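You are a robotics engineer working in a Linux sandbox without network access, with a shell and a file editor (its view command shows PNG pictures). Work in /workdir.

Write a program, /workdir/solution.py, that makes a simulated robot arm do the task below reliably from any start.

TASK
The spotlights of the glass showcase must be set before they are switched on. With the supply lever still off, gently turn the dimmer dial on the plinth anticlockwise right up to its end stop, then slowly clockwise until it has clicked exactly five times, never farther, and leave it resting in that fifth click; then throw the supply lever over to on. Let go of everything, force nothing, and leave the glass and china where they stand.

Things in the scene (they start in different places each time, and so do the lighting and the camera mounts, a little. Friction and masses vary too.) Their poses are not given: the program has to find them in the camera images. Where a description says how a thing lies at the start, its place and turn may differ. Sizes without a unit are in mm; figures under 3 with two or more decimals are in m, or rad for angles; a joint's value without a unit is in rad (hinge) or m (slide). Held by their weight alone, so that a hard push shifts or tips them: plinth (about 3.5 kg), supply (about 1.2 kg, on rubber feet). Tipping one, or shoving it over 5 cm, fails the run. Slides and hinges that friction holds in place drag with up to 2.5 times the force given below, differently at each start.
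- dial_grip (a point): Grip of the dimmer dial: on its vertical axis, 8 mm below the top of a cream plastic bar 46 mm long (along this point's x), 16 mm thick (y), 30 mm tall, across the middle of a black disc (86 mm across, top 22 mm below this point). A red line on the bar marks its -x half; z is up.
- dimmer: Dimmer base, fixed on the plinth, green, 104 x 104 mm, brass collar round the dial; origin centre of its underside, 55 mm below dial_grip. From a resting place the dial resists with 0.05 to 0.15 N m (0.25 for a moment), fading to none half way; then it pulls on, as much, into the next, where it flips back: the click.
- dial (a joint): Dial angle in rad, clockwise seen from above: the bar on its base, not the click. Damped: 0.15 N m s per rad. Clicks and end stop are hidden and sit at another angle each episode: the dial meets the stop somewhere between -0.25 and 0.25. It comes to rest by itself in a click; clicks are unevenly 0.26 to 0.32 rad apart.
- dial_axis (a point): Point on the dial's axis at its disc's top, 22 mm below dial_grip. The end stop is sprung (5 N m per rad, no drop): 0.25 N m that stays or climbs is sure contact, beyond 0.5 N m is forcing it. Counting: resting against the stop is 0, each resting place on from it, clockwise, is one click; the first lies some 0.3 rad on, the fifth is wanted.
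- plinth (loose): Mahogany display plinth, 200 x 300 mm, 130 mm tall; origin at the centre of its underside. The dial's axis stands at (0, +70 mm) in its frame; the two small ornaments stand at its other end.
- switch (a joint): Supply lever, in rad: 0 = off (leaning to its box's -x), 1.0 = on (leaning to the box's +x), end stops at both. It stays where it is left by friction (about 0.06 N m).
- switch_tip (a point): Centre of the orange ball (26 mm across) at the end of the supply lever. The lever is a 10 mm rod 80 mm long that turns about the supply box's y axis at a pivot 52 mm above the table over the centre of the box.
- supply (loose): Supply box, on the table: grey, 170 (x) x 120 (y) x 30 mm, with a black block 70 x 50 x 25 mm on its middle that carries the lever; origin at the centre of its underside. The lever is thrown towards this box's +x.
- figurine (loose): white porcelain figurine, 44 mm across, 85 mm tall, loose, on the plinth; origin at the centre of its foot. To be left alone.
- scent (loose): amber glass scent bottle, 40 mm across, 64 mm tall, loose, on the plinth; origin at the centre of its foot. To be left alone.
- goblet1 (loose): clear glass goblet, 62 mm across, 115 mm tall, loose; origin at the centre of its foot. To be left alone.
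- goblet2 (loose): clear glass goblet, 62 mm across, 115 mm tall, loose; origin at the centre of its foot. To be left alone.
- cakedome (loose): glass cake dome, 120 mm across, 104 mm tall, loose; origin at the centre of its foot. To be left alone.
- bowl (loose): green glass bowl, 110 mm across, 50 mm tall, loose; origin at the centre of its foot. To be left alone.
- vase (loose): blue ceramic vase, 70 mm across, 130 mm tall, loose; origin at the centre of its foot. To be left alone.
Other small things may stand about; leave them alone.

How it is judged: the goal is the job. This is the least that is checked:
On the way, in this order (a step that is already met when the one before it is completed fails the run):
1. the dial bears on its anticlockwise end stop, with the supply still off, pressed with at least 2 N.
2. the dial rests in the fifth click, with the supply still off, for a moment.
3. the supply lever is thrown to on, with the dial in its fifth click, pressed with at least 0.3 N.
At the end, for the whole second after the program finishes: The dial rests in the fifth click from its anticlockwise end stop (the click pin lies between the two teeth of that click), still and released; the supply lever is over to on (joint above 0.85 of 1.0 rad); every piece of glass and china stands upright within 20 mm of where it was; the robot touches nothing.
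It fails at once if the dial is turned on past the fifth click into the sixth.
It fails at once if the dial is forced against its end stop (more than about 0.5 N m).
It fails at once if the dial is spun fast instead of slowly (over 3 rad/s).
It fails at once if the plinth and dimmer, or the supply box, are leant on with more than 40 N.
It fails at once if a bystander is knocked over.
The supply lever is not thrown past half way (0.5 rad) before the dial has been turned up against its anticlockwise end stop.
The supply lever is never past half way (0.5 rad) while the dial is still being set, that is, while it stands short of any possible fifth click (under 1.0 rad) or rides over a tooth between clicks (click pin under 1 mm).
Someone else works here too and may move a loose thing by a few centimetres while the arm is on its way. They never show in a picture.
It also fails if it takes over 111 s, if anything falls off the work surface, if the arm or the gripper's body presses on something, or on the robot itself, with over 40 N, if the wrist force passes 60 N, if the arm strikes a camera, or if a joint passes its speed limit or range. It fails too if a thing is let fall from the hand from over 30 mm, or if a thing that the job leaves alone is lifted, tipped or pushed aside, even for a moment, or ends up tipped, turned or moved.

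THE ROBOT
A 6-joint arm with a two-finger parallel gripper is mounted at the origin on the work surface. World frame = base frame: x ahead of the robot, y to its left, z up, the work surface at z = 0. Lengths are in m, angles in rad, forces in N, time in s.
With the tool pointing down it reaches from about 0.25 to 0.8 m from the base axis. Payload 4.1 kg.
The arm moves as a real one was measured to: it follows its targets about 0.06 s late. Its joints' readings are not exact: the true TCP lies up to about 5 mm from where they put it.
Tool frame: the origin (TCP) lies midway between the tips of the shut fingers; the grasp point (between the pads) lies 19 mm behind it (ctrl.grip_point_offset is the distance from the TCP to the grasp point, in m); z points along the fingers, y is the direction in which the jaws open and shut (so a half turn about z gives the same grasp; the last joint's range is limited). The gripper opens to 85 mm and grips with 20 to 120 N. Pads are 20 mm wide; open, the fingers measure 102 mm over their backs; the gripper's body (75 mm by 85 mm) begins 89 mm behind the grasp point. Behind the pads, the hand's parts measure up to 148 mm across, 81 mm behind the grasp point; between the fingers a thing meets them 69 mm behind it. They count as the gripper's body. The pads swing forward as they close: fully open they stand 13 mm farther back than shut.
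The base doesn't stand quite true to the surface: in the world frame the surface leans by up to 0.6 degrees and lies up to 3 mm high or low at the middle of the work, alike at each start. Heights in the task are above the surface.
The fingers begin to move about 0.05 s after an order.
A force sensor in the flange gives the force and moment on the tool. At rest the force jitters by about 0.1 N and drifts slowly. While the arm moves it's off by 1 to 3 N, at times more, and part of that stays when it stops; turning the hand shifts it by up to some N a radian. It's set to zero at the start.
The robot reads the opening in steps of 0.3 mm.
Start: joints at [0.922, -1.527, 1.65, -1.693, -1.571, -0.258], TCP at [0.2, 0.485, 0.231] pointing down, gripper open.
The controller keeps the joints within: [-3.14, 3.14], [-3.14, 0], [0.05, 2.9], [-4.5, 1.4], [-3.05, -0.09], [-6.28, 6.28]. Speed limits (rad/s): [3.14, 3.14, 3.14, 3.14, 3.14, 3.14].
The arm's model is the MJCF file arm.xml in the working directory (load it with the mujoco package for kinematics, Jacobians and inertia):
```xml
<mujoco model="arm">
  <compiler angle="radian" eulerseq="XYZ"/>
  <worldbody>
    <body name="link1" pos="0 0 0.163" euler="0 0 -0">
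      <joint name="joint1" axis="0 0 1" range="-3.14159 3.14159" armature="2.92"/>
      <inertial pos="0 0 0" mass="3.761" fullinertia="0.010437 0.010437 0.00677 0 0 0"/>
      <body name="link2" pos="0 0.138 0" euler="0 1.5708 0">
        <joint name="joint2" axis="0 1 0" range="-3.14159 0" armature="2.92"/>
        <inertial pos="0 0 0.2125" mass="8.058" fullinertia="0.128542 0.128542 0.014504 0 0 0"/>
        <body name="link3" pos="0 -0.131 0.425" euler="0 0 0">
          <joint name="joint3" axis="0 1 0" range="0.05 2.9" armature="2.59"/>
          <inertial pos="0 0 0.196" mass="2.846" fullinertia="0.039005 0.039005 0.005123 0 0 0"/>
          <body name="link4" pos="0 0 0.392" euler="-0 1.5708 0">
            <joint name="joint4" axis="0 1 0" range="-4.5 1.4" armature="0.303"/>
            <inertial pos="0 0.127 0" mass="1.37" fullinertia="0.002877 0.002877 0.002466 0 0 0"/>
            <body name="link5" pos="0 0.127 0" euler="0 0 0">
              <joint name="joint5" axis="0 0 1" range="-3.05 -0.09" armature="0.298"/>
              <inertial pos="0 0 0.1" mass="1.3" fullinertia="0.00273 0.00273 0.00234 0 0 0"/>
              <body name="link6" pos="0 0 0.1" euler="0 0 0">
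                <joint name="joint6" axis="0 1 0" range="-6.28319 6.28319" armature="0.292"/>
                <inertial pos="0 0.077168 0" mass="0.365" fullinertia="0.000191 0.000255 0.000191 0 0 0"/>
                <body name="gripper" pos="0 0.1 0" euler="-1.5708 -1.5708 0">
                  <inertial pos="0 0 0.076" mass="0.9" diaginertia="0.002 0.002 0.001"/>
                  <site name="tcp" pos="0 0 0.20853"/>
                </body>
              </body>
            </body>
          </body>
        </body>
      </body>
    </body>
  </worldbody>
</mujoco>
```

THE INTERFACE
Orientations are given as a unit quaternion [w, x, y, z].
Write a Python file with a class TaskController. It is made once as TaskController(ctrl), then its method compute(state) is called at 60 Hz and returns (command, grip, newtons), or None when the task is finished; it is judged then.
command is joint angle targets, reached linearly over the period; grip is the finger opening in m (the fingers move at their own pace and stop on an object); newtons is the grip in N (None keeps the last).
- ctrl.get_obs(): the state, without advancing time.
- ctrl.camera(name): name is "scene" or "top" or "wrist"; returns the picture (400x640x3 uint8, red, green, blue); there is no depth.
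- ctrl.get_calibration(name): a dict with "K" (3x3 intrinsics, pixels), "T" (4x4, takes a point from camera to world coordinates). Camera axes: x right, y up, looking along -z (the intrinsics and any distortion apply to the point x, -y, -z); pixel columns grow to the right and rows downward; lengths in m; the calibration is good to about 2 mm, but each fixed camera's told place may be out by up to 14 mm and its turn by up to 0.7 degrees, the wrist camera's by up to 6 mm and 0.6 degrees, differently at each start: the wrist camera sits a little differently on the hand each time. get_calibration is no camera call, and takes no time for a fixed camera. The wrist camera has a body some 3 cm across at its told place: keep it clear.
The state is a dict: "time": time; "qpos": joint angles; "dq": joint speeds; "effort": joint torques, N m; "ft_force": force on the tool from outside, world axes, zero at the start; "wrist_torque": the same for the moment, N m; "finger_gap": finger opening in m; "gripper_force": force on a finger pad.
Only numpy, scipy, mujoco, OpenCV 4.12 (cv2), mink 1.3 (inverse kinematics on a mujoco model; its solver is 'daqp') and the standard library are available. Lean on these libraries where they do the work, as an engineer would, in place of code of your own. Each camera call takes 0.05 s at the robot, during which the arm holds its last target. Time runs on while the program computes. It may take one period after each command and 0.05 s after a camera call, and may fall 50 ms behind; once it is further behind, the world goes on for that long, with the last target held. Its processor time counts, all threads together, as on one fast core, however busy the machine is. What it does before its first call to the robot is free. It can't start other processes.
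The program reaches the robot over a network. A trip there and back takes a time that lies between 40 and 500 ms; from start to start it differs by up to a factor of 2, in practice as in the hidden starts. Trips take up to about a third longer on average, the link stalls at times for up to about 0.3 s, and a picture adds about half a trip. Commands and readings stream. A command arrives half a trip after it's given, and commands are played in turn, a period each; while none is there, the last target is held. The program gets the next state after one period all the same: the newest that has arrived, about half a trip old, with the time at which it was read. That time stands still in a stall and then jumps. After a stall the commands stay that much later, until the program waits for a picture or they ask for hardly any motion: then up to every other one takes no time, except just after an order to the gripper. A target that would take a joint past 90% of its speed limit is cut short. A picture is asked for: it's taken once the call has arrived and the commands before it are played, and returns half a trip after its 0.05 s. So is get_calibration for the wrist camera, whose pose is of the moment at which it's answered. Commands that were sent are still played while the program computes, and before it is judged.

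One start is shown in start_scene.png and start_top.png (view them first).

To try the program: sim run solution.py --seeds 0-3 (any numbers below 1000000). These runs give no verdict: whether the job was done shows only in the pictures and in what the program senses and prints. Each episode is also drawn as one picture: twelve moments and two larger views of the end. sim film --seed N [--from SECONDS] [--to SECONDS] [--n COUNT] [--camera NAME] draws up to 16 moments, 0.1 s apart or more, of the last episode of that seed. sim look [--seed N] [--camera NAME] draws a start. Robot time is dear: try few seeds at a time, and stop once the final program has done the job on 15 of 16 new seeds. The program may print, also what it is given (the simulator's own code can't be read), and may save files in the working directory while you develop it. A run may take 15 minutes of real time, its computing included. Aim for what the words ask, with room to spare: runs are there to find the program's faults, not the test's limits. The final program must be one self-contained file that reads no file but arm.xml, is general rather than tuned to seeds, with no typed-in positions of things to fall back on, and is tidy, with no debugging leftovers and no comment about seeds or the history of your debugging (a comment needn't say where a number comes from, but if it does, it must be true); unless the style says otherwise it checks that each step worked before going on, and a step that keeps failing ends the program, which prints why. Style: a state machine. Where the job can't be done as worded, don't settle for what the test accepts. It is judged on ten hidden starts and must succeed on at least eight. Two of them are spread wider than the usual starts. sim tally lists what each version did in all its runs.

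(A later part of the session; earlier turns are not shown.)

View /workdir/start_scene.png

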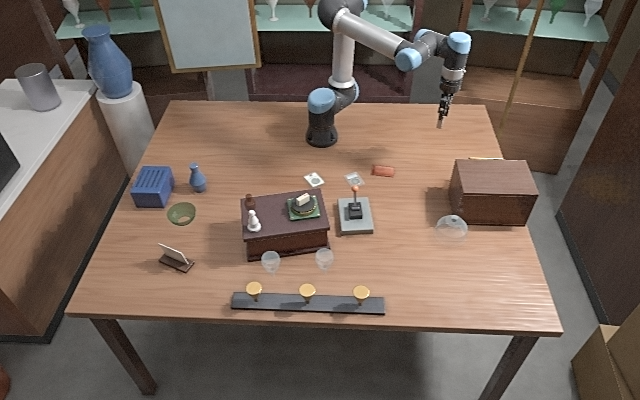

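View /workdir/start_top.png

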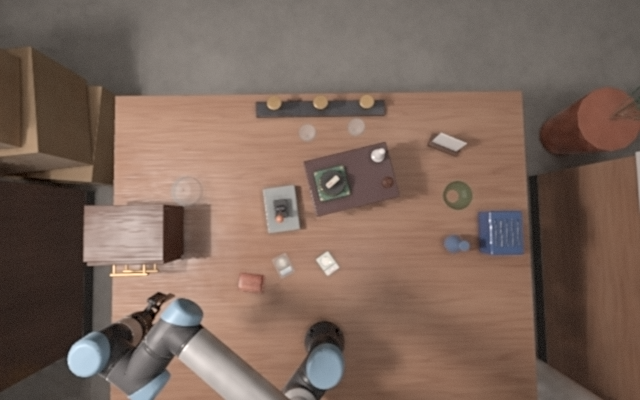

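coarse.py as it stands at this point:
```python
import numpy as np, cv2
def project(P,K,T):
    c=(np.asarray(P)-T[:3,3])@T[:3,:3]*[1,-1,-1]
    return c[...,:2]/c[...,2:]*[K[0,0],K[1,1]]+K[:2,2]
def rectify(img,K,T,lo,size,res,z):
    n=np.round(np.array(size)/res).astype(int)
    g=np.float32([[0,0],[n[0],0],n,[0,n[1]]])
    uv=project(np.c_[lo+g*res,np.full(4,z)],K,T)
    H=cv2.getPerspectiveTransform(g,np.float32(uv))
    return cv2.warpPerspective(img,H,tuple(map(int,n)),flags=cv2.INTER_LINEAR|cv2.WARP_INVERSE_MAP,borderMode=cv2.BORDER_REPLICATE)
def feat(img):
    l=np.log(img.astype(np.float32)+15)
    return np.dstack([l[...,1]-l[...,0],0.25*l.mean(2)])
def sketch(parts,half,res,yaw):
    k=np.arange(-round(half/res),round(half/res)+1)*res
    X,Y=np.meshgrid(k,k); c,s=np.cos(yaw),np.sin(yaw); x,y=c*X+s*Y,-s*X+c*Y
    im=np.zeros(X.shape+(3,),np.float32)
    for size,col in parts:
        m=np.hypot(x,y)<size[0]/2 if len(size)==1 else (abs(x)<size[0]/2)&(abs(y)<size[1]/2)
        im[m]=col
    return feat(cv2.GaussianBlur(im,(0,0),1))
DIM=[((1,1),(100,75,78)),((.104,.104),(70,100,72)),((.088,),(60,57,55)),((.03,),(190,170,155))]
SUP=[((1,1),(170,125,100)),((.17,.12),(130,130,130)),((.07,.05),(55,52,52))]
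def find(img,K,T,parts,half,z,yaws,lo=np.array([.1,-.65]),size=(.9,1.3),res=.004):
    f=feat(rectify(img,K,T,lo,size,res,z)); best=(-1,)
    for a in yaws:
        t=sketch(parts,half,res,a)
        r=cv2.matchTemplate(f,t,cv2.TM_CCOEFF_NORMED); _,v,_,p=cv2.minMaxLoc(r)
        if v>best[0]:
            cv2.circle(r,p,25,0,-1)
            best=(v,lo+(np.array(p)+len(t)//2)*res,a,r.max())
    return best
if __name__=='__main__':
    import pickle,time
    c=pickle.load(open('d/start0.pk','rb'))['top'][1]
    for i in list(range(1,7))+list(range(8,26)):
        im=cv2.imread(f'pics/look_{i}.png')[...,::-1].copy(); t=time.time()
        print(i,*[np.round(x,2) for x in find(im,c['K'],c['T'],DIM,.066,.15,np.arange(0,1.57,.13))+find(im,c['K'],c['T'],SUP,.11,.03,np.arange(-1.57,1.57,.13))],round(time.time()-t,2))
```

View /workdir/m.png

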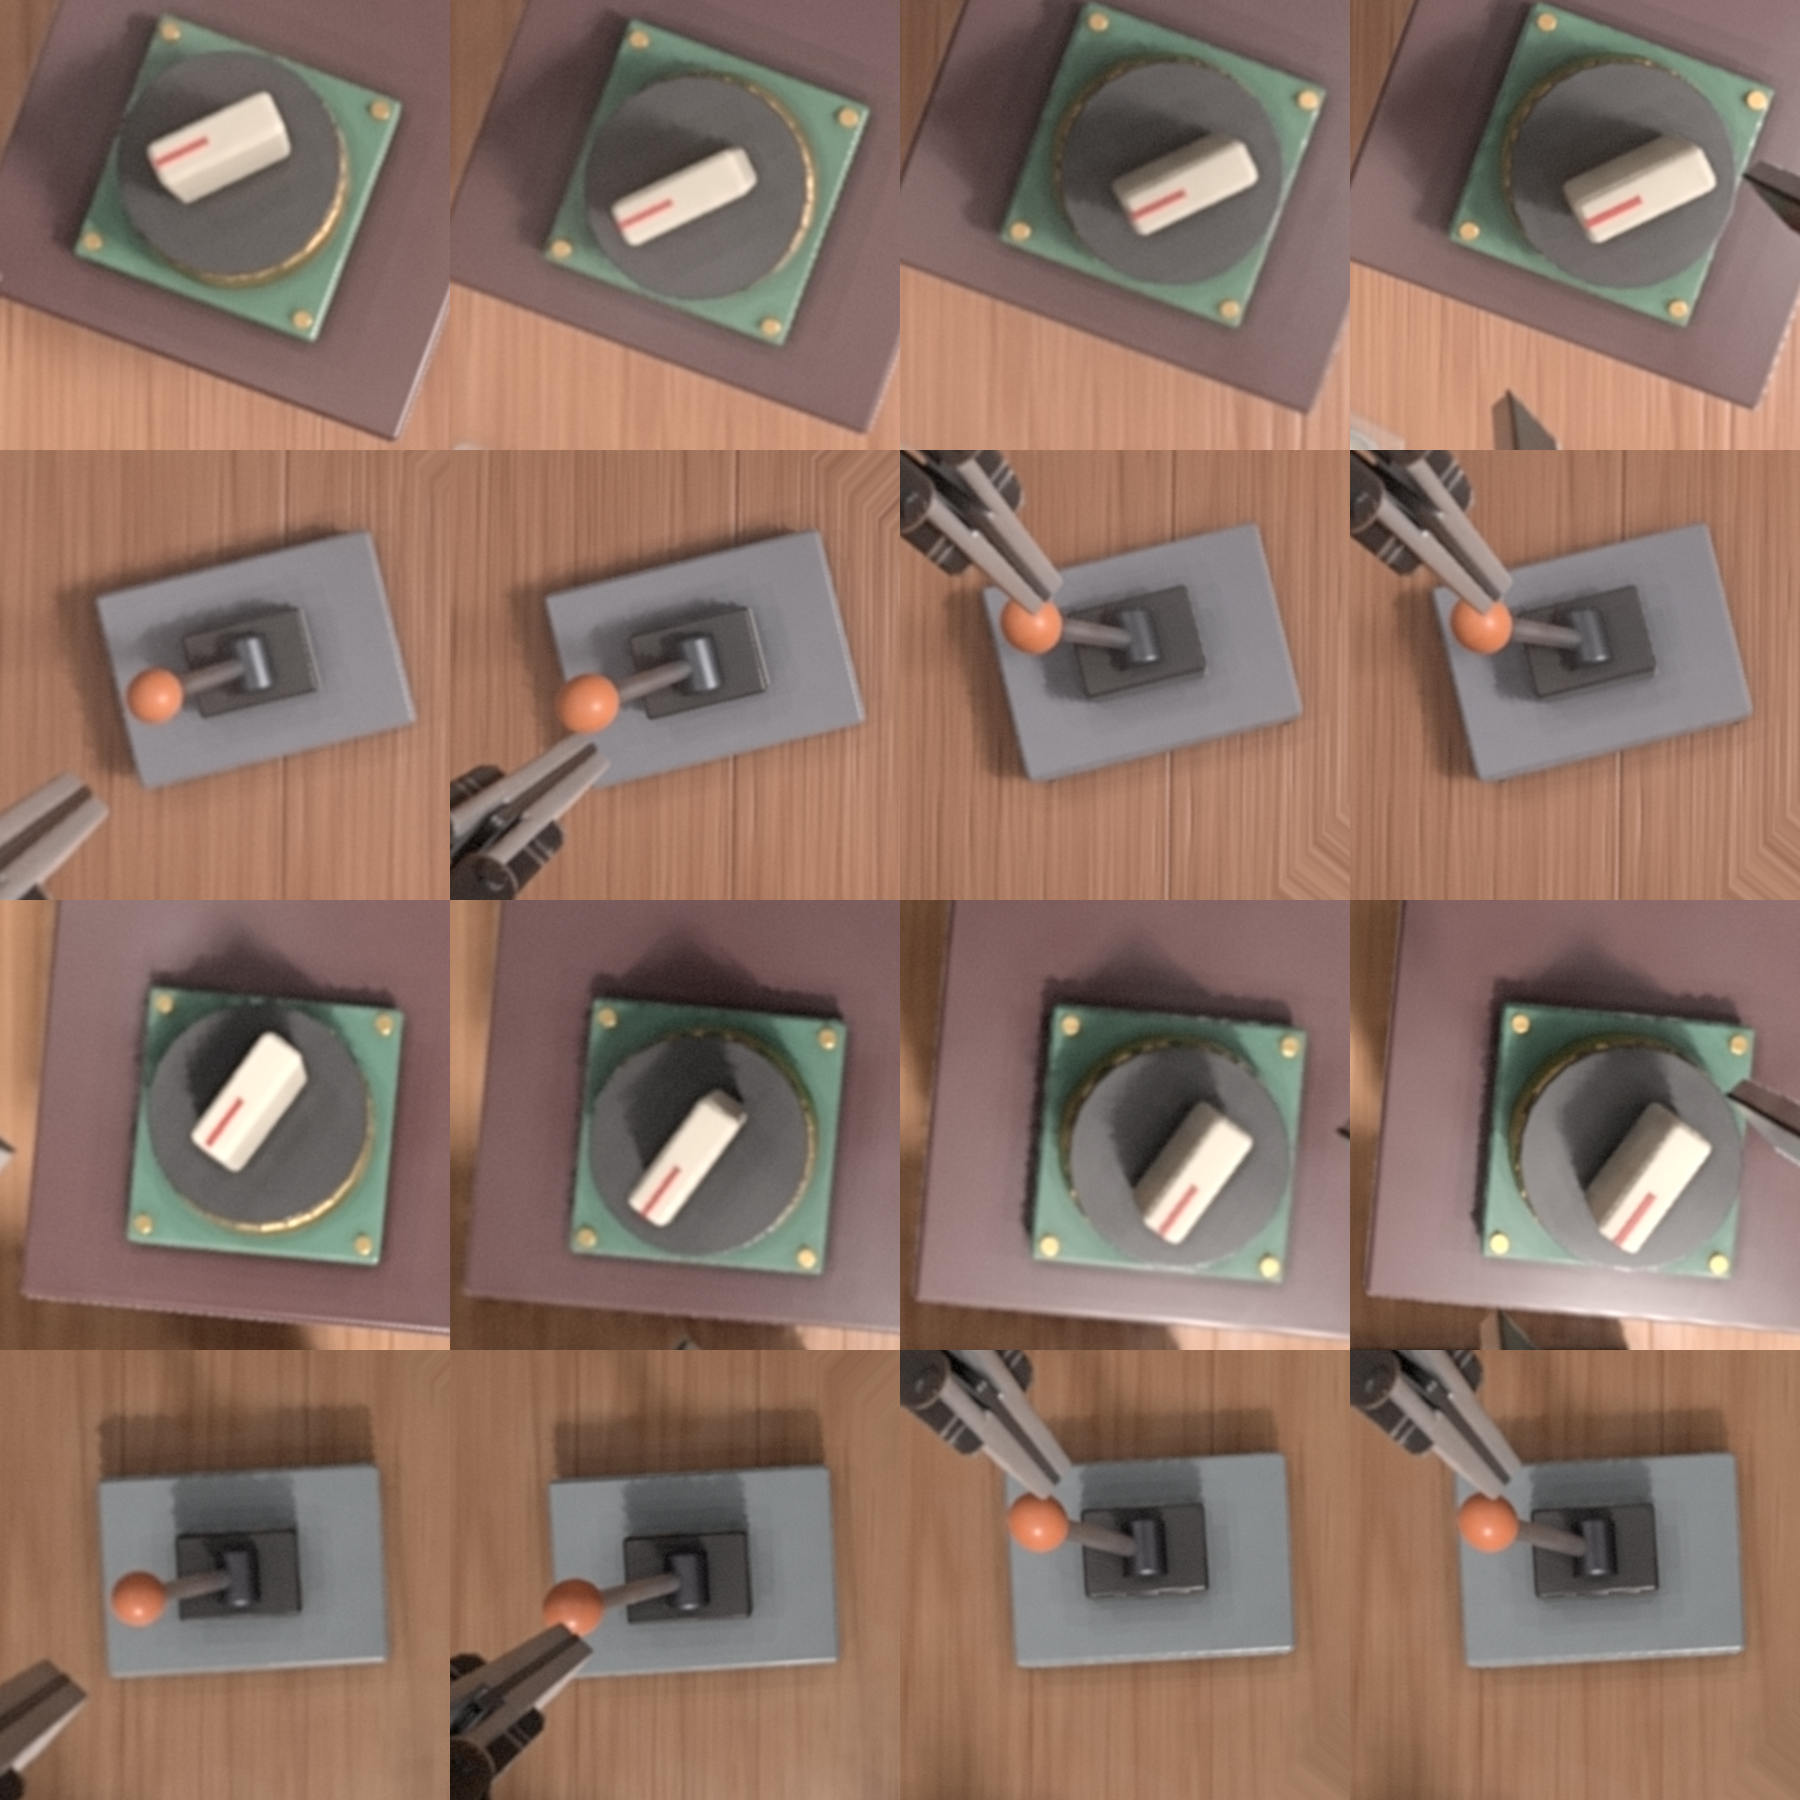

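```bash
cd /workdir; cat > vision_part.py <<'E'
# ---------------------------------------------------------------- vision

class NotFound(Exception):
    """A picture does not show what was looked for."""


class Picture:
    """An image with the intrinsics K and the camera-to-world pose T it was taken with."""

    def __init__(self, image, K, T):
        self.image, self.K, self.T = image, K, T

    def project(self, points):
        cam = (np.asarray(points) - self.T[:3, 3]) @ self.T[:3, :3] * [1, -1, -1]
        return cam[..., :2] / cam[..., 2:] * self.K.diagonal()[:2] + self.K[:2, 2]

    def shift(self, points, z_from, z_to):
        """Slides xy points along their lines of sight from one height to another."""
        eye = self.T[:3, 3]
        return eye[:2] + (points - eye[:2]) * (eye[2] - z_to) / (eye[2] - z_from)

    def patch(self, centre, z, half, res, yaw=0.0):
        """Plan view of the plane at height z, and the world xy of each of its pixels."""
        ticks = [np.arange(-round(h / res), round(h / res) + 1) * res for h in np.broadcast_to(half, 2)]
        xy = centre + np.dstack(np.meshgrid(*ticks)) @ turn(yaw).T
        uv = self.project(at_height(xy, z)).astype(np.float32)
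        view = cv2.remap(self.image, uv, None, cv2.INTER_LINEAR, borderMode=cv2.BORDER_REPLICATE)
        return view.astype(np.float32), xy


def log_ratio(rgb, a, b):
    """Contrast of two colour channels; nearly the same in light and shadow."""
    return np.log((rgb[..., a] + 15) / (rgb[..., b] + 15))


def features(rgb):
    return np.dstack([log_ratio(rgb, GREEN, RED), 0.25 * np.log(rgb + 15).mean(axis=2)])


def sketch(picture, model, centre, yaw, res):
    """Features of the model as it would look in a plan view, standing at centre."""
    ticks = np.arange(-round(model.half / res), round(model.half / res) + 1) * res
    xy = centre + np.dstack(np.meshgrid(ticks, ticks))
    rgb = np.full(xy.shape[:2] + (3,), model.ground, np.float32)
    for size, z, colour in model.parts:
        local = (picture.shift(xy, model.z, z) - centre) @ turn(yaw)
        if len(size) == 1:
            rgb[np.linalg.norm(local, axis=2) < size[0] / 2] = colour
        else:
            rgb[(abs(local) < np.array(size) / 2).all(axis=2)] = colour
    return features(cv2.GaussianBlur(rgb, (0, 0), 1))


def match(picture, model, centre, half, res):
    """Rough place and yaw (up to the model's symmetry) within half of centre."""
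    view, xy = picture.patch(centre, model.z, np.add(half, model.half), res)
    view = features(view)
    best = (-1.0, centre, 0.0)
    for yaw in np.arange(-model.symmetry / 2, model.symmetry / 2, 0.1):
        template = sketch(picture, model, centre, yaw, res)
        _, score, _, (col, row) = cv2.minMaxLoc(cv2.matchTemplate(view, template, cv2.TM_CCOEFF_NORMED))
        if score > best[0]:
            best = (score, xy[row + len(template) // 2, col + len(template) // 2], yaw)
    if best[0] < MIN_MATCH:
        raise NotFound(f"no {model.name} in the picture (best match {best[0]:.2f})")
    return best[1:]


def blob(strength, xy, floor):
    """World xy of the pixels of the largest blob above half the peak strength."""
    if strength.max() < floor:
        return np.empty((0, 2))
    _, labels, stats, _ = cv2.connectedComponentsWithStats(np.uint8(strength > strength.max() / 2))
    return xy[labels == 1 + stats[1:, cv2.CC_STAT_AREA].argmax()]


def screw_places(pose):
    """Centres of the four screw heads of a dimmer at pose (x, y, screw height, yaw)."""
    return at_height(pose[:2] + SCREW_OFFSET * CORNERS @ turn(pose[3]).T, pose[2])


def find_screws(picture, centre, yaw):
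    """Pixels of the dimmer's four brass screws, in the order of screw_places."""
    res = 0.0004
    ticks = np.arange(-15, 16) * res
    head = cv2.GaussianBlur(np.float32(np.hypot(*np.meshgrid(ticks, ticks)) < SCREW_RADIUS), (0, 0), 2)
    pixels = []
    for place in screw_places(np.r_[centre, SCREW_Z, yaw]):
        view, xy = picture.patch(place[:2], SCREW_Z, 0.013, res)
        brass = view[..., RED] - 0.5 * view[..., BLUE]
        _, score, _, (col, row) = cv2.minMaxLoc(cv2.matchTemplate(brass, head, cv2.TM_CCOEFF_NORMED))
        if score < MIN_MATCH:
            raise NotFound("a screw of the dimmer is hidden")
        pixels.append(picture.project(at_height(xy[row + 15, col + 15], SCREW_Z)))
    return np.array(pixels)


def find_bar_yaw(picture, axis, top):
    """World yaw of the bar's +x, from the red line on its top."""
    view, xy = picture.patch(axis, top, 0.03, 0.0003)
    line = blob(view[..., RED] - view[..., GREEN] - 20, xy, 15)
    if len(line) < 100:
        raise NotFound("no red line on the dial")
    _, spread, directions = np.linalg.svd(line - line.mean(axis=0), full_matrices=False)
    if spread[0] < 3 * spread[1]:
        raise NotFound("the red mark on the dial is not a line")
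    along = directions[0] * np.sign(directions[0] @ (axis - line.mean(axis=0)))
    return np.arctan2(along[1], along[0])


def fit_dimmer(picture, near):
    """Pose (x, y, screw height, yaw) of the dimmer in one picture, and its screws' pixels."""
    centre, yaw = match(picture, DIMMER, near, SEARCH, 0.002)
    pixels = find_screws(picture, centre, yaw)
    fit = least_squares(lambda pose: (picture.project(screw_places(pose)) - pixels).ravel(),
                        np.r_[centre, SCREW_Z, yaw])
    if abs(fit.fun).max() > 2.0:
        raise NotFound("the dimmer's screws do not form its square")
    return fit.x, pixels


def fit_mount(views, mount, K):
    """Camera pose on the hand that makes all views agree on one dimmer.

    A view is (hand pose, dimmer pose, screw pixels). Returns the mount and the rms error in pixels.
    """
    first = views[0][1]
    ordered = [np.roll(pixels, round((pose[3] - first[3]) / (np.pi / 2)), axis=0) for _, pose, pixels in views]

    def corrected(p):
        return mount @ transform(Rotation.from_rotvec(p[3:6]).as_matrix(), p[:3])

    def errors(p):
        screws = screw_places(p[6:10])
        screws[:, 2] += (screws[:, :2] - p[6:8]) @ p[10:12]
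        seen = [Picture(None, K, hand @ corrected(p)).project(screws) - pixels
                for (hand, _, _), pixels in zip(views, ordered)]
        priors = np.r_[p[:3] / 0.004, p[3:6] / 0.007, (p[8] - SCREW_Z) / 0.003, p[10:12] / 0.007]
        return np.r_[np.ravel(seen), PIXEL_NOISE * priors]

    fit = least_squares(errors, np.r_[np.zeros(6), first, 0, 0], x_scale=0.01)
    return corrected(fit.x), np.sqrt(np.mean(fit.fun[:8 * len(views)] ** 2))


def ball_place(box, lean):
    """Centre of the lever's ball; box is (x, y, height of its underside, yaw), lean is from upright."""
    return np.r_[box[:2] + turn(box[3]) @ [LEVER * np.sin(lean), 0], box[2] + PIVOT_Z + LEVER * np.cos(lean)]


def fit_box(picture, near):
    """Pose (x, y, height of the underside, yaw up to a half turn) of the supply box."""
    centre, yaw = match(picture, SUPPLY, near, SEARCH, 0.003)
    points, sides = [], []
    for side in range(4):
        reach, length = np.roll(BOX_HALF, side)
        outward = yaw + side * np.pi / 2
        view, xy = picture.patch(centre + turn(outward) @ [reach, 0], BOX_TOP, (0.012, 0.8 * length), 0.0004, outward)
        grey = cv2.GaussianBlur(log_ratio(view, BLUE, RED), (0, 0), 2.5)
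        rows = np.arange(0, len(grey), 8)
        points.append(xy[rows, np.gradient(grey, axis=1)[rows].argmin(axis=1)])
        sides.append(np.full(len(rows), side))
    points, sides = np.vstack(points), np.concatenate(sides)

    def errors(box):
        outward = box[3] + sides * np.pi / 2
        offsets = picture.shift(points, BOX_TOP, box[2] + BOX_TOP) - box[:2]
        return offsets[:, 0] * np.cos(outward) + offsets[:, 1] * np.sin(outward) - BOX_HALF[sides % 2]

    fit = least_squares(errors, np.r_[centre, 0, yaw], loss="soft_l1", f_scale=0.0005, gtol=1e-12)
    if min(np.mean(abs(fit.fun[sides == side]) < 0.002) for side in range(4)) < 0.35:
        raise NotFound("the supply box's edges are unclear")
    return fit.x


def fit_lean(picture, box):
    """The lever's lean from upright towards the box's +x, from its orange ball."""
    z = ball_place(box, 0.0)[2]
    view, xy = picture.patch(box[:2], z, (0.065, 0.025), 0.0004, box[3])
    orange = cv2.GaussianBlur(log_ratio(view, RED, BLUE) + log_ratio(view, RED, GREEN), (0, 0), 1.5)
    ball = blob(orange - 0.6, xy, 0.3)
    if len(ball) == 0:
        raise NotFound("no ball on the supply lever")
    centre, radius = cv2.minEnclosingCircle(np.float32(ball * 1000))
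    pixel = picture.project(at_height(np.array(centre) / 1000, z))
    fit = least_squares(lambda lean: picture.project(ball_place(box, lean[0])) - pixel, [0.0])
    if abs(radius / 1000 - BALL_RADIUS) > 0.004 or np.linalg.norm(fit.fun) > 6:
        raise NotFound("the orange thing seen is not the lever's ball")
    return fit.x[0]
E
cat > head_part.py <<'E'
from collections import namedtuple

import cv2
import mink
import mujoco
import numpy as np
from scipy.optimize import least_squares
from scipy.spatial.transform import Rotation

RED, GREEN, BLUE = range(3)
CORNERS = np.array([[1, 1], [-1, 1], [-1, -1], [1, -1]])
SCREW_OFFSET, SCREW_Z, SCREW_RADIUS = 0.044, 0.146, 0.0037
DISC_TOP, BAR_TOP = 0.163, 0.193
BOX_HALF, BOX_TOP = np.array([0.085, 0.060]), 0.030
PIVOT_Z, LEVER, BALL_RADIUS = 0.052, 0.080, 0.013
Model = namedtuple("Model", "name z half symmetry ground parts")
DIMMER = Model("dimmer", SCREW_Z, 0.066, np.pi / 2, (110, 82, 85), [
    ((0.104, 0.104), SCREW_Z, (80, 118, 88)),
    ((0.088,), DISC_TOP, (72, 68, 68)),
    ((0.030,), BAR_TOP - 0.008, (190, 172, 155))])
SUPPLY = Model("supply box", BOX_TOP, 0.11, np.pi, (170, 125, 100), [
    (2 * BOX_HALF, BOX_TOP, (130, 130, 130)),
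    ((0.070, 0.050), 0.055, (60, 57, 57))])
MIN_MATCH=.45
SEARCH=.08
PIXEL_NOISE=.3

def turn(yaw):
    return np.array([[np.cos(yaw), -np.sin(yaw)], [np.sin(yaw), np.cos(yaw)]])


def at_height(xy, z):
    return np.concatenate([xy, np.full(np.shape(xy)[:-1] + (1,), z)], axis=-1)


def transform(rotation, position):
    return np.vstack([np.c_[rotation, position], [0, 0, 0, 1]])

E
cat > tv.py <<'E'
exec(open('head_part.py').read()+open('vision_part.py').read().replace("    if best[0] < MIN_MATCH","    print('  score',round(best[0],2),end='');\n    if best[0] < MIN_MATCH").replace("        if score < MIN_MATCH","        print('',round(score,2),end='')\n        if score < MIN_MATCH"))
import pickle,time
np.set_printoptions(precision=4,suppress=True,linewidth=200)
for k,xy,b in ((0,[.424,-.038],[.512,.294]),(1,[.464,.354],[.6,-.174])):
    D=pickle.load(open(f'd/ex{k}.pk','rb')); V=[]
    K=D[0][2]['K']; mount=np.linalg.inv(D[0][3])@D[0][2]['T']
    for d in D[:5]:
        t=time.time(); p,px=fit_dimmer(Picture(d[1],K,d[3]@mount),np.array(xy)); V.append((d[3],p,px)); print(p,time.time()-t)
    for sel in (V[1:4],V[:4],V):
        m,r=fit_mount(sel,mount,K); e=np.linalg.inv(mount)@m; print('mount',m[:3,3],Rotation.from_matrix(e[:3,:3]).as_rotvec(),r)
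    for d in D[:5]:
        P=Picture(d[1],K,d[3]@m); p,px=fit_dimmer(P,np.array(xy)); print(p,find_bar_yaw(P,p[:2],p[2]+BAR_TOP-SCREW_Z))
    for d in D[5:]:
        t=time.time(); P=Picture(d[1],K,d[3]@m); bx=fit_box(P,np.array(b)); print(bx,fit_lean(P,bx),time.time()-t)
c=pickle.load(open('d/start0.pk','rb'))['top'][1]
for i in list(range(1,7))+list(range(8,26)):
    P=Picture(cv2.imread(f'pics/look_{i}.png')[...,::-1].copy(),c['K'],c['T'])
    a=match(P,DIMMER,np.array([.55,0]),(.35,.55),.004); print(a[0],match(P,DIMMER,a[0],.02,.004)[0],match(P,SUPPLY,np.array([.55,0]),(.35,.55),.004)[0])
E
python tv.py
```

```text
  score 0.83 0.91 0.93 0.94 0.94[ 0.4299 -0.056   0.1594  0.3565] 0.058667898178100586
  score 0.82 0.92 0.95 0.96 0.95[ 0.4295 -0.0562  0.156   0.3579] 0.05255842208862305
  score 0.8 0.96 0.97 0.97 0.95[ 0.4371 -0.0553  0.1555  0.354 ] 0.05187368392944336
  score 0.78 0.97 0.97 0.98 0.97[ 0.4387 -0.0627  0.1558  0.3559] 0.05226445198059082
  score 0.75 0.98 0.97 0.99 0.97[ 0.4382 -0.0625  0.1544  0.3566] 0.05262613296508789
mount [ 0.0848 -0.0133 -0.1818] [ 0.0039 -0.0047 -0.0003] 0.13199985525321853
mount [ 0.0849 -0.0111 -0.1816] [0.0031 0.002  0.0023] 0.22057613219732589
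mount [ 0.0843 -0.0122 -0.1821] [ 0.0054 -0.0009  0.001 ] 0.3117727285781635
  score 0.84 0.9 0.93 0.94 0.94[ 0.4346 -0.0591  0.1533  0.3586] -0.44830974859843553
  score 0.83 0.91 0.95 0.96 0.95[ 0.434  -0.0594  0.1504  0.3586] -0.4402419501681281
  score 0.8 0.96 0.97 0.97 0.95[ 0.4339 -0.0598  0.1496  0.3574] -0.4381766617804701
  score 0.78 0.97 0.97 0.98 0.97[ 0.4339 -0.0599  0.1501  0.3579] -0.4377508651221063
  score 0.74 0.97 0.97 0.99 0.98[ 0.4336 -0.0595  0.1484  0.3581] -0.43863248955440653
  score 0.85[ 0.5278  0.2788 -0.0019 -0.2419] -0.5063126110483831 0.09341096878051758
  score 0.82[ 0.5271  0.2788 -0.0039 -0.2426] -0.5361028601325305 0.09463787078857422
  score 0.79[ 0.5271  0.2779 -0.0028 -0.2422] -0.499205210067131 0.08858323097229004
  score 0.84 0.96 0.95 0.94 0.95[0.4806 0.3541 0.1563 0.094 ] 0.05063509941101074
  score 0.84 0.96 0.96 0.94 0.97[0.4798 0.3544 0.1532 0.0942] 0.05107522010803223
  score 0.79 0.98 0.96 0.96 0.97[0.4772 0.3589 0.1526 0.0947] 0.05115008354187012
  score 0.7 0.97 0.97 0.97 0.97[0.4814 0.362  0.1525 0.0944] 0.05157923698425293
  score 0.63 0.95 0.96 0.97 0.98[0.4814 0.3613 0.151  0.0936] 0.05051875114440918
mount [ 0.0865 -0.0178 -0.1839] [0.0046 0.005  0.0014] 0.18492876779164485
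mount [ 0.0871 -0.0166 -0.1835] [0.0024 0.0085 0.0028] 0.24017703322999182
mount [ 0.0857 -0.0164 -0.1844] [0.0069 0.0091 0.0029] 0.3656681493494319
  score 0.84 0.96 0.95 0.94 0.95[0.4815 0.3589 0.1521 0.096 ] -0.9330106179931602
  score 0.82 0.96 0.96 0.94 0.97[0.4807 0.3581 0.1489 0.0954] -0.9294225499220429
  score 0.79 0.98 0.96 0.96 0.98[0.4808 0.3582 0.1486 0.0967] -0.9285098880198732
  score 0.7 0.97 0.97 0.97 0.97[0.4808 0.3581 0.1483 0.0957] -0.9304864206939859
  score 0.63 0.96 0.96 0.97 0.98[0.481  0.3585 0.1464 0.095 ] -0.928610584807571
  score 0.85[ 0.6163 -0.1777 -0.0025 -0.0547] -0.5005468948583998 0.08819270133972168
  score 0.81[ 0.6153 -0.1771 -0.0042 -0.0541] -0.5235303130358694 0.08221268653869629
  score 0.79[ 0.6158 -0.1785 -0.0026 -0.0591] -0.5113795249357963 0.08125662803649902
  score 0.77  score 0.77  score 0.86[ 0.422 -0.04 ] [ 0.422 -0.04 ] [0.514 0.296]
  score 0.77  score 0.76  score 0.89[0.478 0.16 ] [0.478 0.156] [ 0.574 -0.192]
  score 0.77  score 0.77  score 0.86[ 0.55 -0.16] [ 0.55 -0.16] [0.594 0.068]
  score 0.74  score 0.76  score 0.87[0.606 0.152] [0.606 0.152] [ 0.482 -0.28 ]
  score 0.72  score 0.73  score 0.82[ 0.442 -0.044] [ 0.446 -0.044] [0.55  0.168]
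  score 0.69  score 0.67  score 0.88[0.454 0.344] [0.454 0.344] [ 0.646 -0.076]
  score 0.77  score 0.77  score 0.85[ 0.558 -0.048] [ 0.558 -0.048] [0.542 0.212]
  score 0.73  score 0.73  score 0.88[0.41  0.292] [0.41  0.292] [ 0.614 -0.228]
  score 0.76  score 0.77  score 0.84[ 0.586 -0.18 ] [ 0.586 -0.18 ] [0.602 0.152]
  score 0.72  score 0.71  score 0.87[0.582 0.248] [0.582 0.248] [ 0.51  -0.164]
  score 0.6  score 0.61  score 0.87[0.47  0.356] [0.47  0.352] [ 0.598 -0.172]
  score 0.72  score 0.72  score 0.81[ 0.558 -0.032] [ 0.558 -0.032] [0.602 0.32 ]
  score 0.78  score 0.79  score 0.86[ 0.418 -0.064] [ 0.418 -0.064] [0.462 0.248]
  score 0.75  score 0.75  score 0.83[0.558 0.   ] [0.558 0.   ] [0.47  0.276]
  score 0.69  score 0.7  score 0.89[0.466 0.308] [0.466 0.308] [ 0.65  -0.164]
  score 0.73  score 0.73  score 0.86[ 0.402 -0.048] [ 0.406 -0.048] [0.39  0.292]
  score 0.69  score 0.69  score 0.86[0.598 0.3  ] [0.598 0.3  ] [ 0.506 -0.208]
  score 0.74  score 0.74  score 0.84[ 0.534 -0.032] [ 0.534 -0.032] [0.526 0.22 ]
  score 0.73  score 0.76  score 0.89[ 0.414 -0.184] [ 0.414 -0.184] [0.506 0.132]
  score 0.71  score 0.74  score 0.87[ 0.43  -0.148] [ 0.43  -0.144] [0.442 0.228]
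  score 0.71  score 0.7  score 0.88[0.598 0.32 ] [0.598 0.32 ] [ 0.606 -0.184]
  score 0.73  score 0.73  score 0.9[ 0.538 -0.096] [ 0.538 -0.096] [0.538 0.172]
  score 0.79  score 0.79  score 0.85[ 0.67  -0.044] [ 0.67  -0.044] [0.594 0.176]
  score 0.77  score 0.77  score 0.84[ 0.618 -0.056] [ 0.618 -0.056] [0.578 0.18 ]
```

```bash
cd /workdir; (cat head_part.py vision_part.py arm_part.py | sed 's/0.044, 0.146/0.045, 0.143/'; cat <<'E'
import pickle,glob
class TaskController:
    def __init__(s,c):
        s.c=c; s.a=Arm(); s.g=s.run(); s.grip=.085; s.D=[]; s.L=[]; s.tag='0'; s.V=[]
    def compute(s,st):
        s.st=st; s.H=s.a.fk(st['qpos'])
        try: next(s.g)
        except StopIteration:
            pickle.dump((s.D,s.L),open(f'd/fx{len(glob.glob("d/fx*"))}.pk','wb')); return None
        s.L.append((s.tag,np.r_[st['time'],s.p,s.H[:3,3],s.yaw(),st['ft_force'],st['wrist_torque'],st['finger_gap'],st['gripper_force']]))
        return s.q,s.grip,50
    def yaw(s):
        a=np.arctan2(s.H[1,0],s.H[0,0]); return s.p[3]+(a-s.p[3]+np.pi)%(2*np.pi)-np.pi
    def move(s,p,v=.25,w=1.1):
        p=np.array(p,float);a=s.p.copy(); T=max(np.linalg.norm(p[:3]-a[:3])/v,abs(p[3]-a[3])/w,.6); n=int(T*60)
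        for i in range(1,n+1):
            u=i/n; s.p=a+(p-a)*(u*u*(3-2*u)); s.q=s.a.ik(s.p,s.q); yield
    def wait(s,t):
        for i in range(int(t*60)): yield
    def snap(s,tag):
        yield from s.wait(.6)
        im=s.c.camera('wrist'); yield
        s.D.append((tag,im,s.cal,s.H,s.mount)); return Picture(im,s.cal['K'],s.H@s.mount)
    def run(s):
        s.q=s.st['qpos'].copy(); H=s.H; s.p=np.r_[H[:3,3],np.arctan2(H[1,0],H[0,0])]
        s.cal=s.c.get_calibration('wrist'); s.mount=np.linalg.inv(H)@s.cal['T']
        c=s.c.get_calibration('top'); P=Picture(s.c.camera('top'),c['K'],c['T'])
        d,_=match(P,DIMMER,np.array([.55,0]),(.35,.55),.004)
        yield from s.move([*s.p[:2],.36,s.p[3]])
        yield from s.move([*d,.36,0]); P=yield from s.snap('d')
        p,px=fit_dimmer(P,d); s.V.append((s.H,p,px)); d=p[:2]; b=find_bar_yaw(P,d,BAR_TOP); print(p,b)
        for o in ([.07,0],[-.07,0],[0,.12],[0,-.12]):
            yield from s.move([*(d+o),.33,0]); yield from s.snap('lat')
        s.tag='cal'
        for dy in (-1.3,1.6,0):
            yield from s.move([*d,.26,b+dy]); P=yield from s.snap('d'); p,px=fit_dimmer(P,d); s.V.append((s.H,p,px))
        s.mount,r=fit_mount(s.V,s.mount,s.cal['K']); P.T=s.H@s.mount; p,px=fit_dimmer(P,d); b=find_bar_yaw(P,p[:2],BAR_TOP); print(p,b,r); d=p[:2]
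        s.tag='free'
        yield from s.move([*d,.22,b]); yield from s.wait(.7)
        yield from s.move([*d,.22,b+1],w=.25); yield from s.wait(.7)
        yield from s.move([*d,.22,b-.6],w=.3); yield from s.wait(.7)
        yield from s.move([*d,.22,b]); s.grip=.05
        s.tag='grasp'
        yield from s.move([*d,BAR_TOP-.018,b],v=.05); yield from s.wait(1); yield from s.snap('g')
        t0=s.st['wrist_torque'][2]; y0=b
        s.grip=0; yield from s.wait(1.5); yield from s.snap('g')
        s.tag='acw'; n=0
        for i in range(60*25):
            res=-(s.st['wrist_torque'][2]-t0-.04*(s.yaw()-y0))
            n=n+1 if res>.29 else 0
            if n>40: break
            s.p[3]+=np.clip(s.yaw()+min(.06,(.33-res)/5)-s.p[3],0,.15/60); s.q=s.a.ik(s.p,s.q); yield
        s.tag='cw'
        for i in range(int(1.5/.15*60)):
            s.p[3]-=.15/60; s.q=s.a.ik(s.p,s.q); yield
        yield from s.wait(1); s.tag='rel'; s.grip=.05; yield from s.wait(1.2)
        yield from s.move([*d,.26,s.p[3]]); P=yield from s.snap('d'); p,px=fit_dimmer(P,d); print(p,find_bar_yaw(P,p[:2],BAR_TOP),s.p)
E
) > p2.py; sim run p2.py --seeds 2; python -c "import matplotlib" 
```

```text
seed 2: ran (60.39 s, 0.07 s of it while the program computed)
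  peaks (forces smoothed over 0.04 s; joint_speed as a share of its limit): {'wrist_N': 12.26, 'joint_speed': 0.57}
  printed:
    [ 0.47979101  0.13257957  0.14743936 -0.7253082 ] -1.6885666909768504
    [ 0.48380241  0.13401901  0.14445466 -0.7235693 ] -1.682644193161842 0.18020426235598455
    [ 0.48368011  0.13414918  0.14396833 -0.72343653] -2.2324039027168014 [ 0.48380241  0.13401901  0.26       -2.18085661]
seed 2 drawn, picture: /workdir/pics/film_4_2.png
1 run
Traceback (most recent call last):
  File "<string>", line 1, in <module>
    import matplotlib
ModuleNotFoundError: No module named 'matplotlib'
```

```bash
cd /workdir; cat > plot.py <<'E'
import cv2,numpy as np
C=[(0,0,220),(0,150,0),(220,0,0),(0,0,0),(200,0,200)]
def plot(series,title='',w=1500,h=300):
    im=np.full((h,w,3),255,np.uint8); X=np.concatenate([s[0] for s in series]); Y=np.concatenate([s[1] for s in series])
    x0,x1,y0,y1=X.min(),X.max(),Y.min(),Y.max()+1e-9
    f=lambda x,y:np.c_[55+(x-x0)/(x1-x0)*(w-65),h-20-(y-y0)/(y1-y0)*(h-35)].astype(np.int32)
    def tk(a,b,n):
        s=10**np.floor(np.log10((b-a)/n)); s*=min([1,2,5,10],key=lambda k:abs(np.log((b-a)/n/s/k))); return np.arange(np.ceil(a/s)*s,b,s)
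    for v in tk(x0,x1,15): p=f(v,y0)[0]; cv2.line(im,(p[0],0),tuple(p),(225,)*3); cv2.putText(im,'%.3g'%round(v,6),(p[0]-10,h-5),0,.4,0)
    for v in tk(y0,y1,8): p=f(x0,v)[0]; cv2.line(im,tuple(p),(w,p[1]),(225,)*3); cv2.putText(im,'%.3g'%round(v,6),(2,p[1]+4),0,.4,0)
    for s,c in zip(series,C*5): cv2.polylines(im,[f(*s)],False,c,1,cv2.LINE_AA)
    cv2.putText(im,title,(70,14),0,.5,0); return im
E
python -c "
from plot import *;import pickle
D,L=pickle.load(open('d/fx0.pk','rb')); tg=np.array([l[0] for l in L]); A=np.array([l[1] for l in L]); t=A[:,0]
P=[plot([(t,A[:,4]),(t,A[:,8])],'yaw',h=180),plot([(t,A[:,9+i]) for i in range(3)],'F'),plot([(t,A[:,12+i]) for i in range(3)],'T')]
P.append(plot([(A[tg==k,8],A[tg==k,14]) for k in ('free','acw','cw','cal')],'Tz vs yaw',h=400))
P.append(plot([(A[tg==k,8],A[tg==k,9+i]) for i in (0,1) for k in ('free','acw','cw','cal','rel') ],'Fxy vs yaw',h=400))
cv2.imwrite('m.png',np.vstack(P)); print(A[tg=='cw'][::100,15:])
cv2.imwrite('m0.png',np.hstack([d[1][...,::-1] for d in D[-3:]]))"
```

View /workdir/m.png

View /workdir/m0.png

```text
[[1.26800000e-02 5.26241112e+01]
 [1.26800000e-02 5.25184983e+01]
 [1.26800000e-02 5.24905318e+01]
 [1.26800000e-02 5.24568450e+01]
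 [1.26800000e-02 5.24008924e+01]
 [1.26800000e-02 5.23738128e+01]
 [1.26800000e-02 5.23520887e+01]]
```

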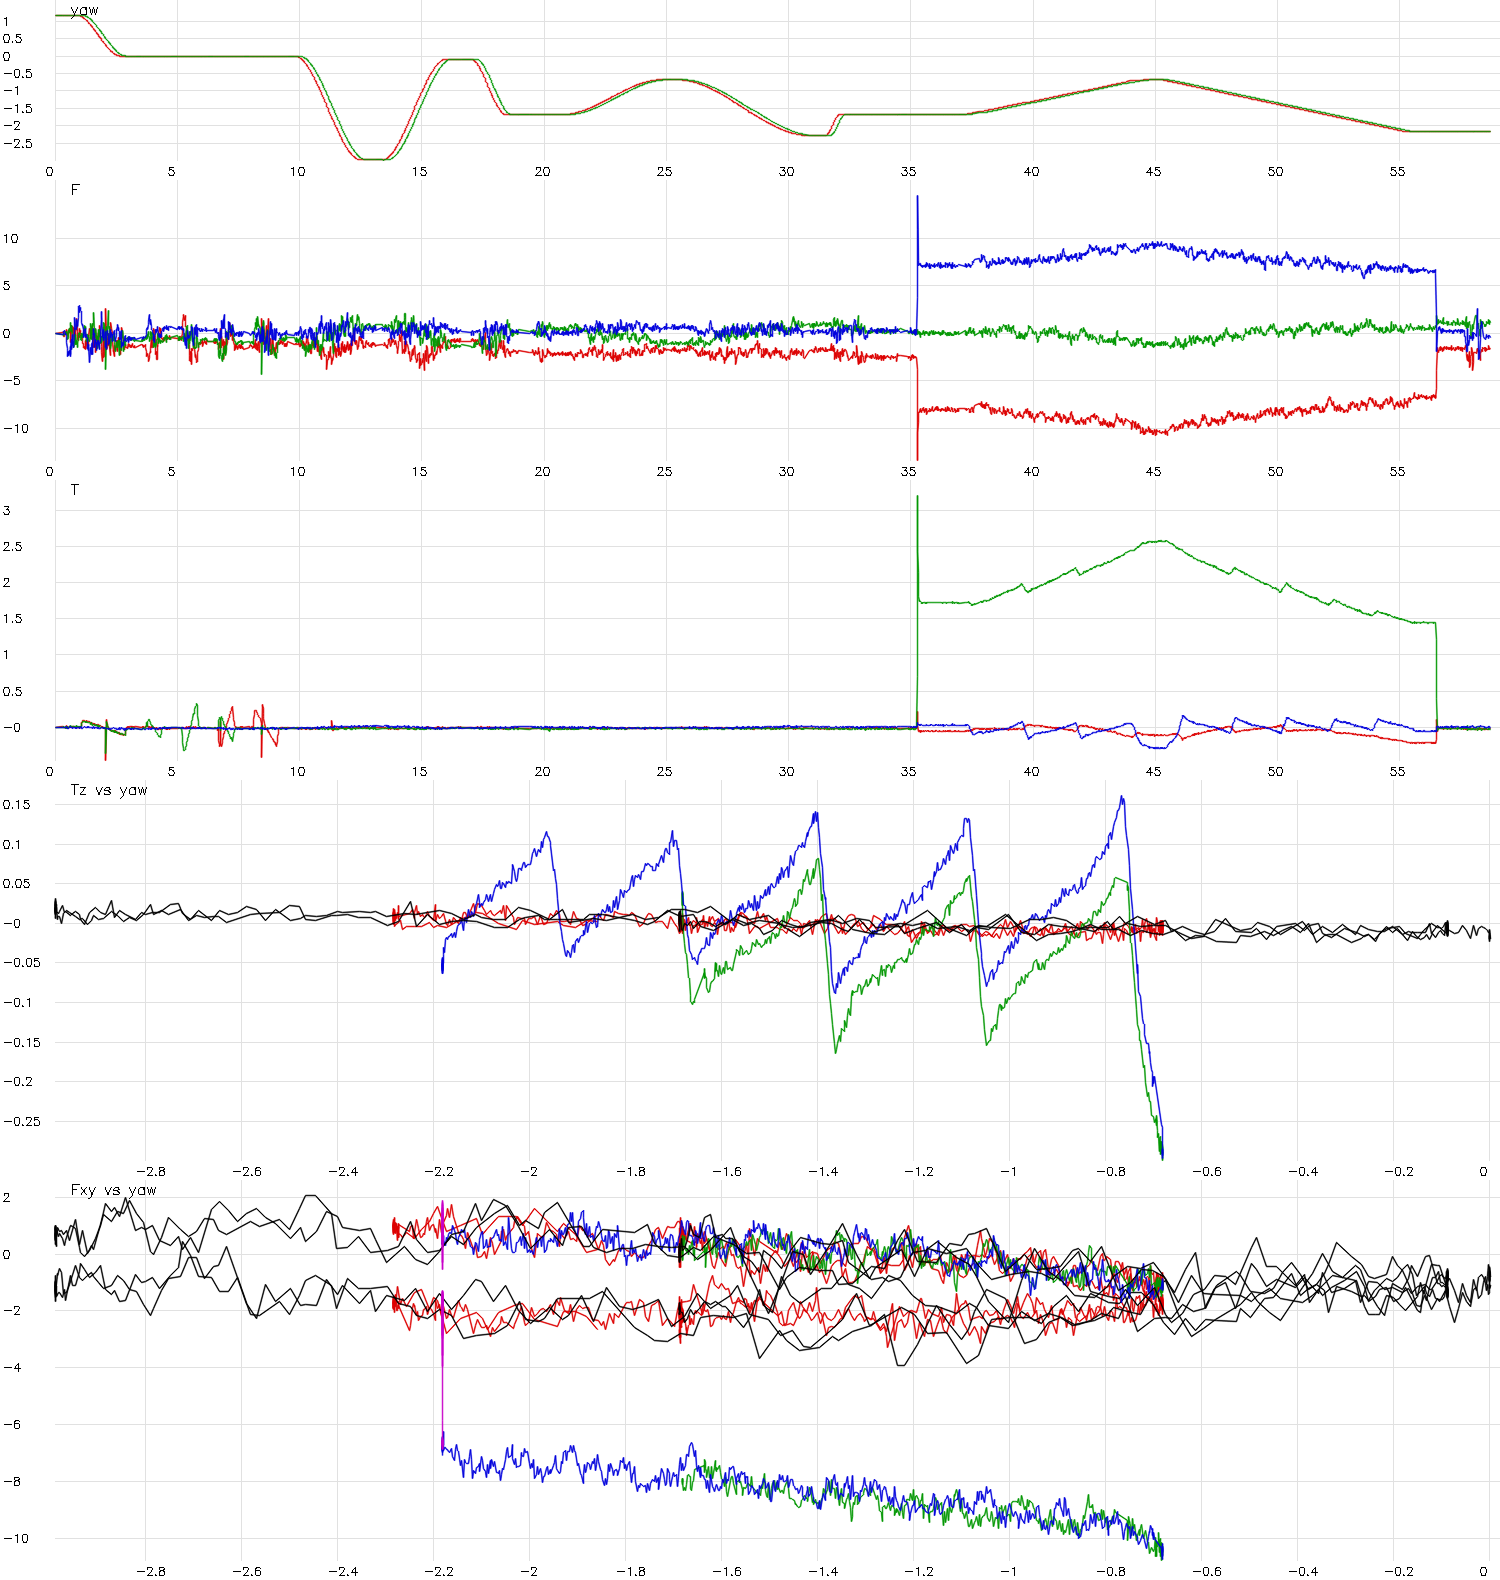

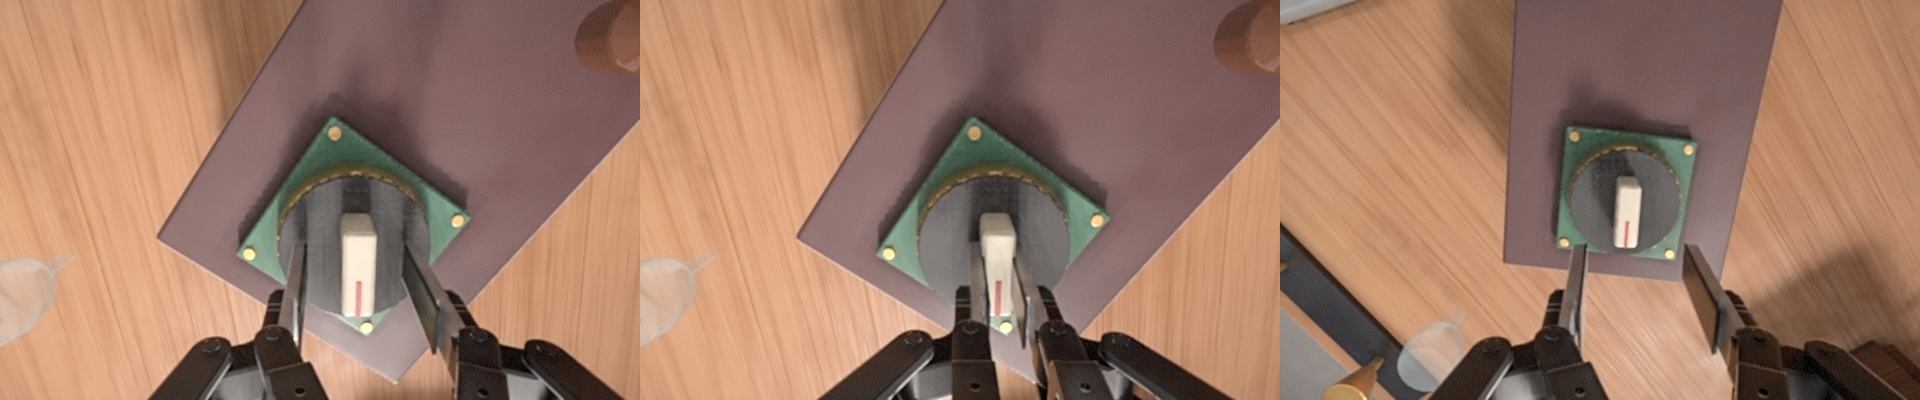

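```bash
cd /workdir; cat > tv2.py <<'E'
exec((open('head_part.py').read()+open('vision_part.py').read()).replace('0.044, 0.146','0.045, 0.143'))
import pickle
np.set_printoptions(precision=4,suppress=True,linewidth=200)
D,L=pickle.load(open('d/fx0.pk','rb')); tg=np.array([l[0] for l in L]); A=np.array([l[1] for l in L])
for t in (34.8,36.8,45,56.2):
    a=A[abs(A[:,0]-t)<.15].mean(0); print(t,(a[5:9]-a[1:5])*1000,a[9:15])
K=D[0][2]['K']; mount=D[0][4]; V=[]
for d in D:
    try: p,px=fit_dimmer(Picture(d[1],K,d[3]@mount),np.array([.48,.133])); V.append((d[3],px)); print(d[0],p)
    except NotFound as e: print(e)
def err(x,free):
    M=mount@transform(Rotation.from_rotvec(x[3:6]).as_matrix(),x[:3])
    S=at_height(x[6:8]+(0.045+x[10])*CORNERS@turn(x[9]).T,x[8]); S[:,2]+=(S[:,:2]-x[6:8])@x[13:15]; r=[]
    for H,px in V:
        u=(Picture(None,K,H@M).project(S)-K[:2,2])/K[0,0]; u=u*(1+x[11]+x[12]*(u**2).sum(1,keepdims=True)); r.append(u*K[0,0]+K[:2,2]-px)
    return np.r_[np.ravel(r),.3*x[:3]/.004,.3*x[3:6]/.007,x[10:13]*free,x[13:15]*.3/.007]
for fr in ([1e5]*3,[0,1e5,1e5],[0,0,1e5],[0,1e5,0],[0,0,0]):
    f=least_squares(err,np.r_[np.zeros(6),p,0,0,0,0,0],args=(np.array(fr),),x_scale=.01); print(f.x,np.sqrt(np.mean(f.fun[:8*len(V)]**2)))
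E
python tv2.py
```

```text
34.8 [0.0004 0.0031 0.003  0.0055] [-2.5488  0.0701  0.1949 -0.01   -0.021   0.0084]
36.8 [-0.2146  0.0494  0.286   0.1434] [-8.077  -0.0407  7.119  -0.0544  1.724   0.0315]
45 [-0.4061  0.0308  0.276  -1.8817] [-10.3973  -1.1726   9.3499  -0.1082   2.5677  -0.2834]
56.2 [-0.1452 -0.0177  0.2877  0.0156] [-6.759   0.5164  6.5189 -0.2146  1.4463 -0.055 ]
d [ 0.4799  0.1327  0.1481 -0.7253]
lat [ 0.4796  0.1324  0.1465 -0.7281]
lat [ 0.4793  0.1331  0.1471 -0.7254]
lat [ 0.4799  0.1341  0.1481 -0.7248]
lat [ 0.4787  0.1319  0.1454 -0.7251]
d [ 0.4879  0.1357  0.1468 -0.7256]
d [ 0.4792  0.1333  0.1468 -0.7252]
d [ 0.4833  0.139   0.1459 -0.7268]
g [ 0.4832  0.1386  0.1464 -0.7255]
g [ 0.4833  0.1386  0.1463 -0.7269]
d [ 0.4856  0.1384  0.1463 -0.724 ]
[-0.0001  0.0046  0.0013 -0.0001  0.0034 -0.0028  0.4838  0.134   0.1458 -0.7288  0.     -0.     -0.     -0.0024 -0.0002] 0.3746812909689942
[-0.0003  0.0056  0.0016 -0.0019  0.0031 -0.0029  0.4838  0.134   0.1445 -0.7289  0.0004 -0.     -0.     -0.0008 -0.0009] 0.29487495932771457
[-0.0002  0.0049  0.0015 -0.0016  0.0034 -0.0028  0.4838  0.134   0.1463 -0.7288  0.0003 -0.0058  0.     -0.0013 -0.0022] 0.28558241306146426
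[-0.0003  0.0055  0.0016 -0.0019  0.0032 -0.0029  0.4838  0.134   0.1446 -0.7289  0.0004 -0.     -0.0032 -0.0009 -0.0011] 0.29435844938218464
[-0.0002  0.0049  0.0015 -0.0016  0.0033 -0.0028  0.4838  0.134   0.1463 -0.7288  0.0003 -0.0063  0.0028 -0.0013 -0.0021] 0.28528899281108316
```

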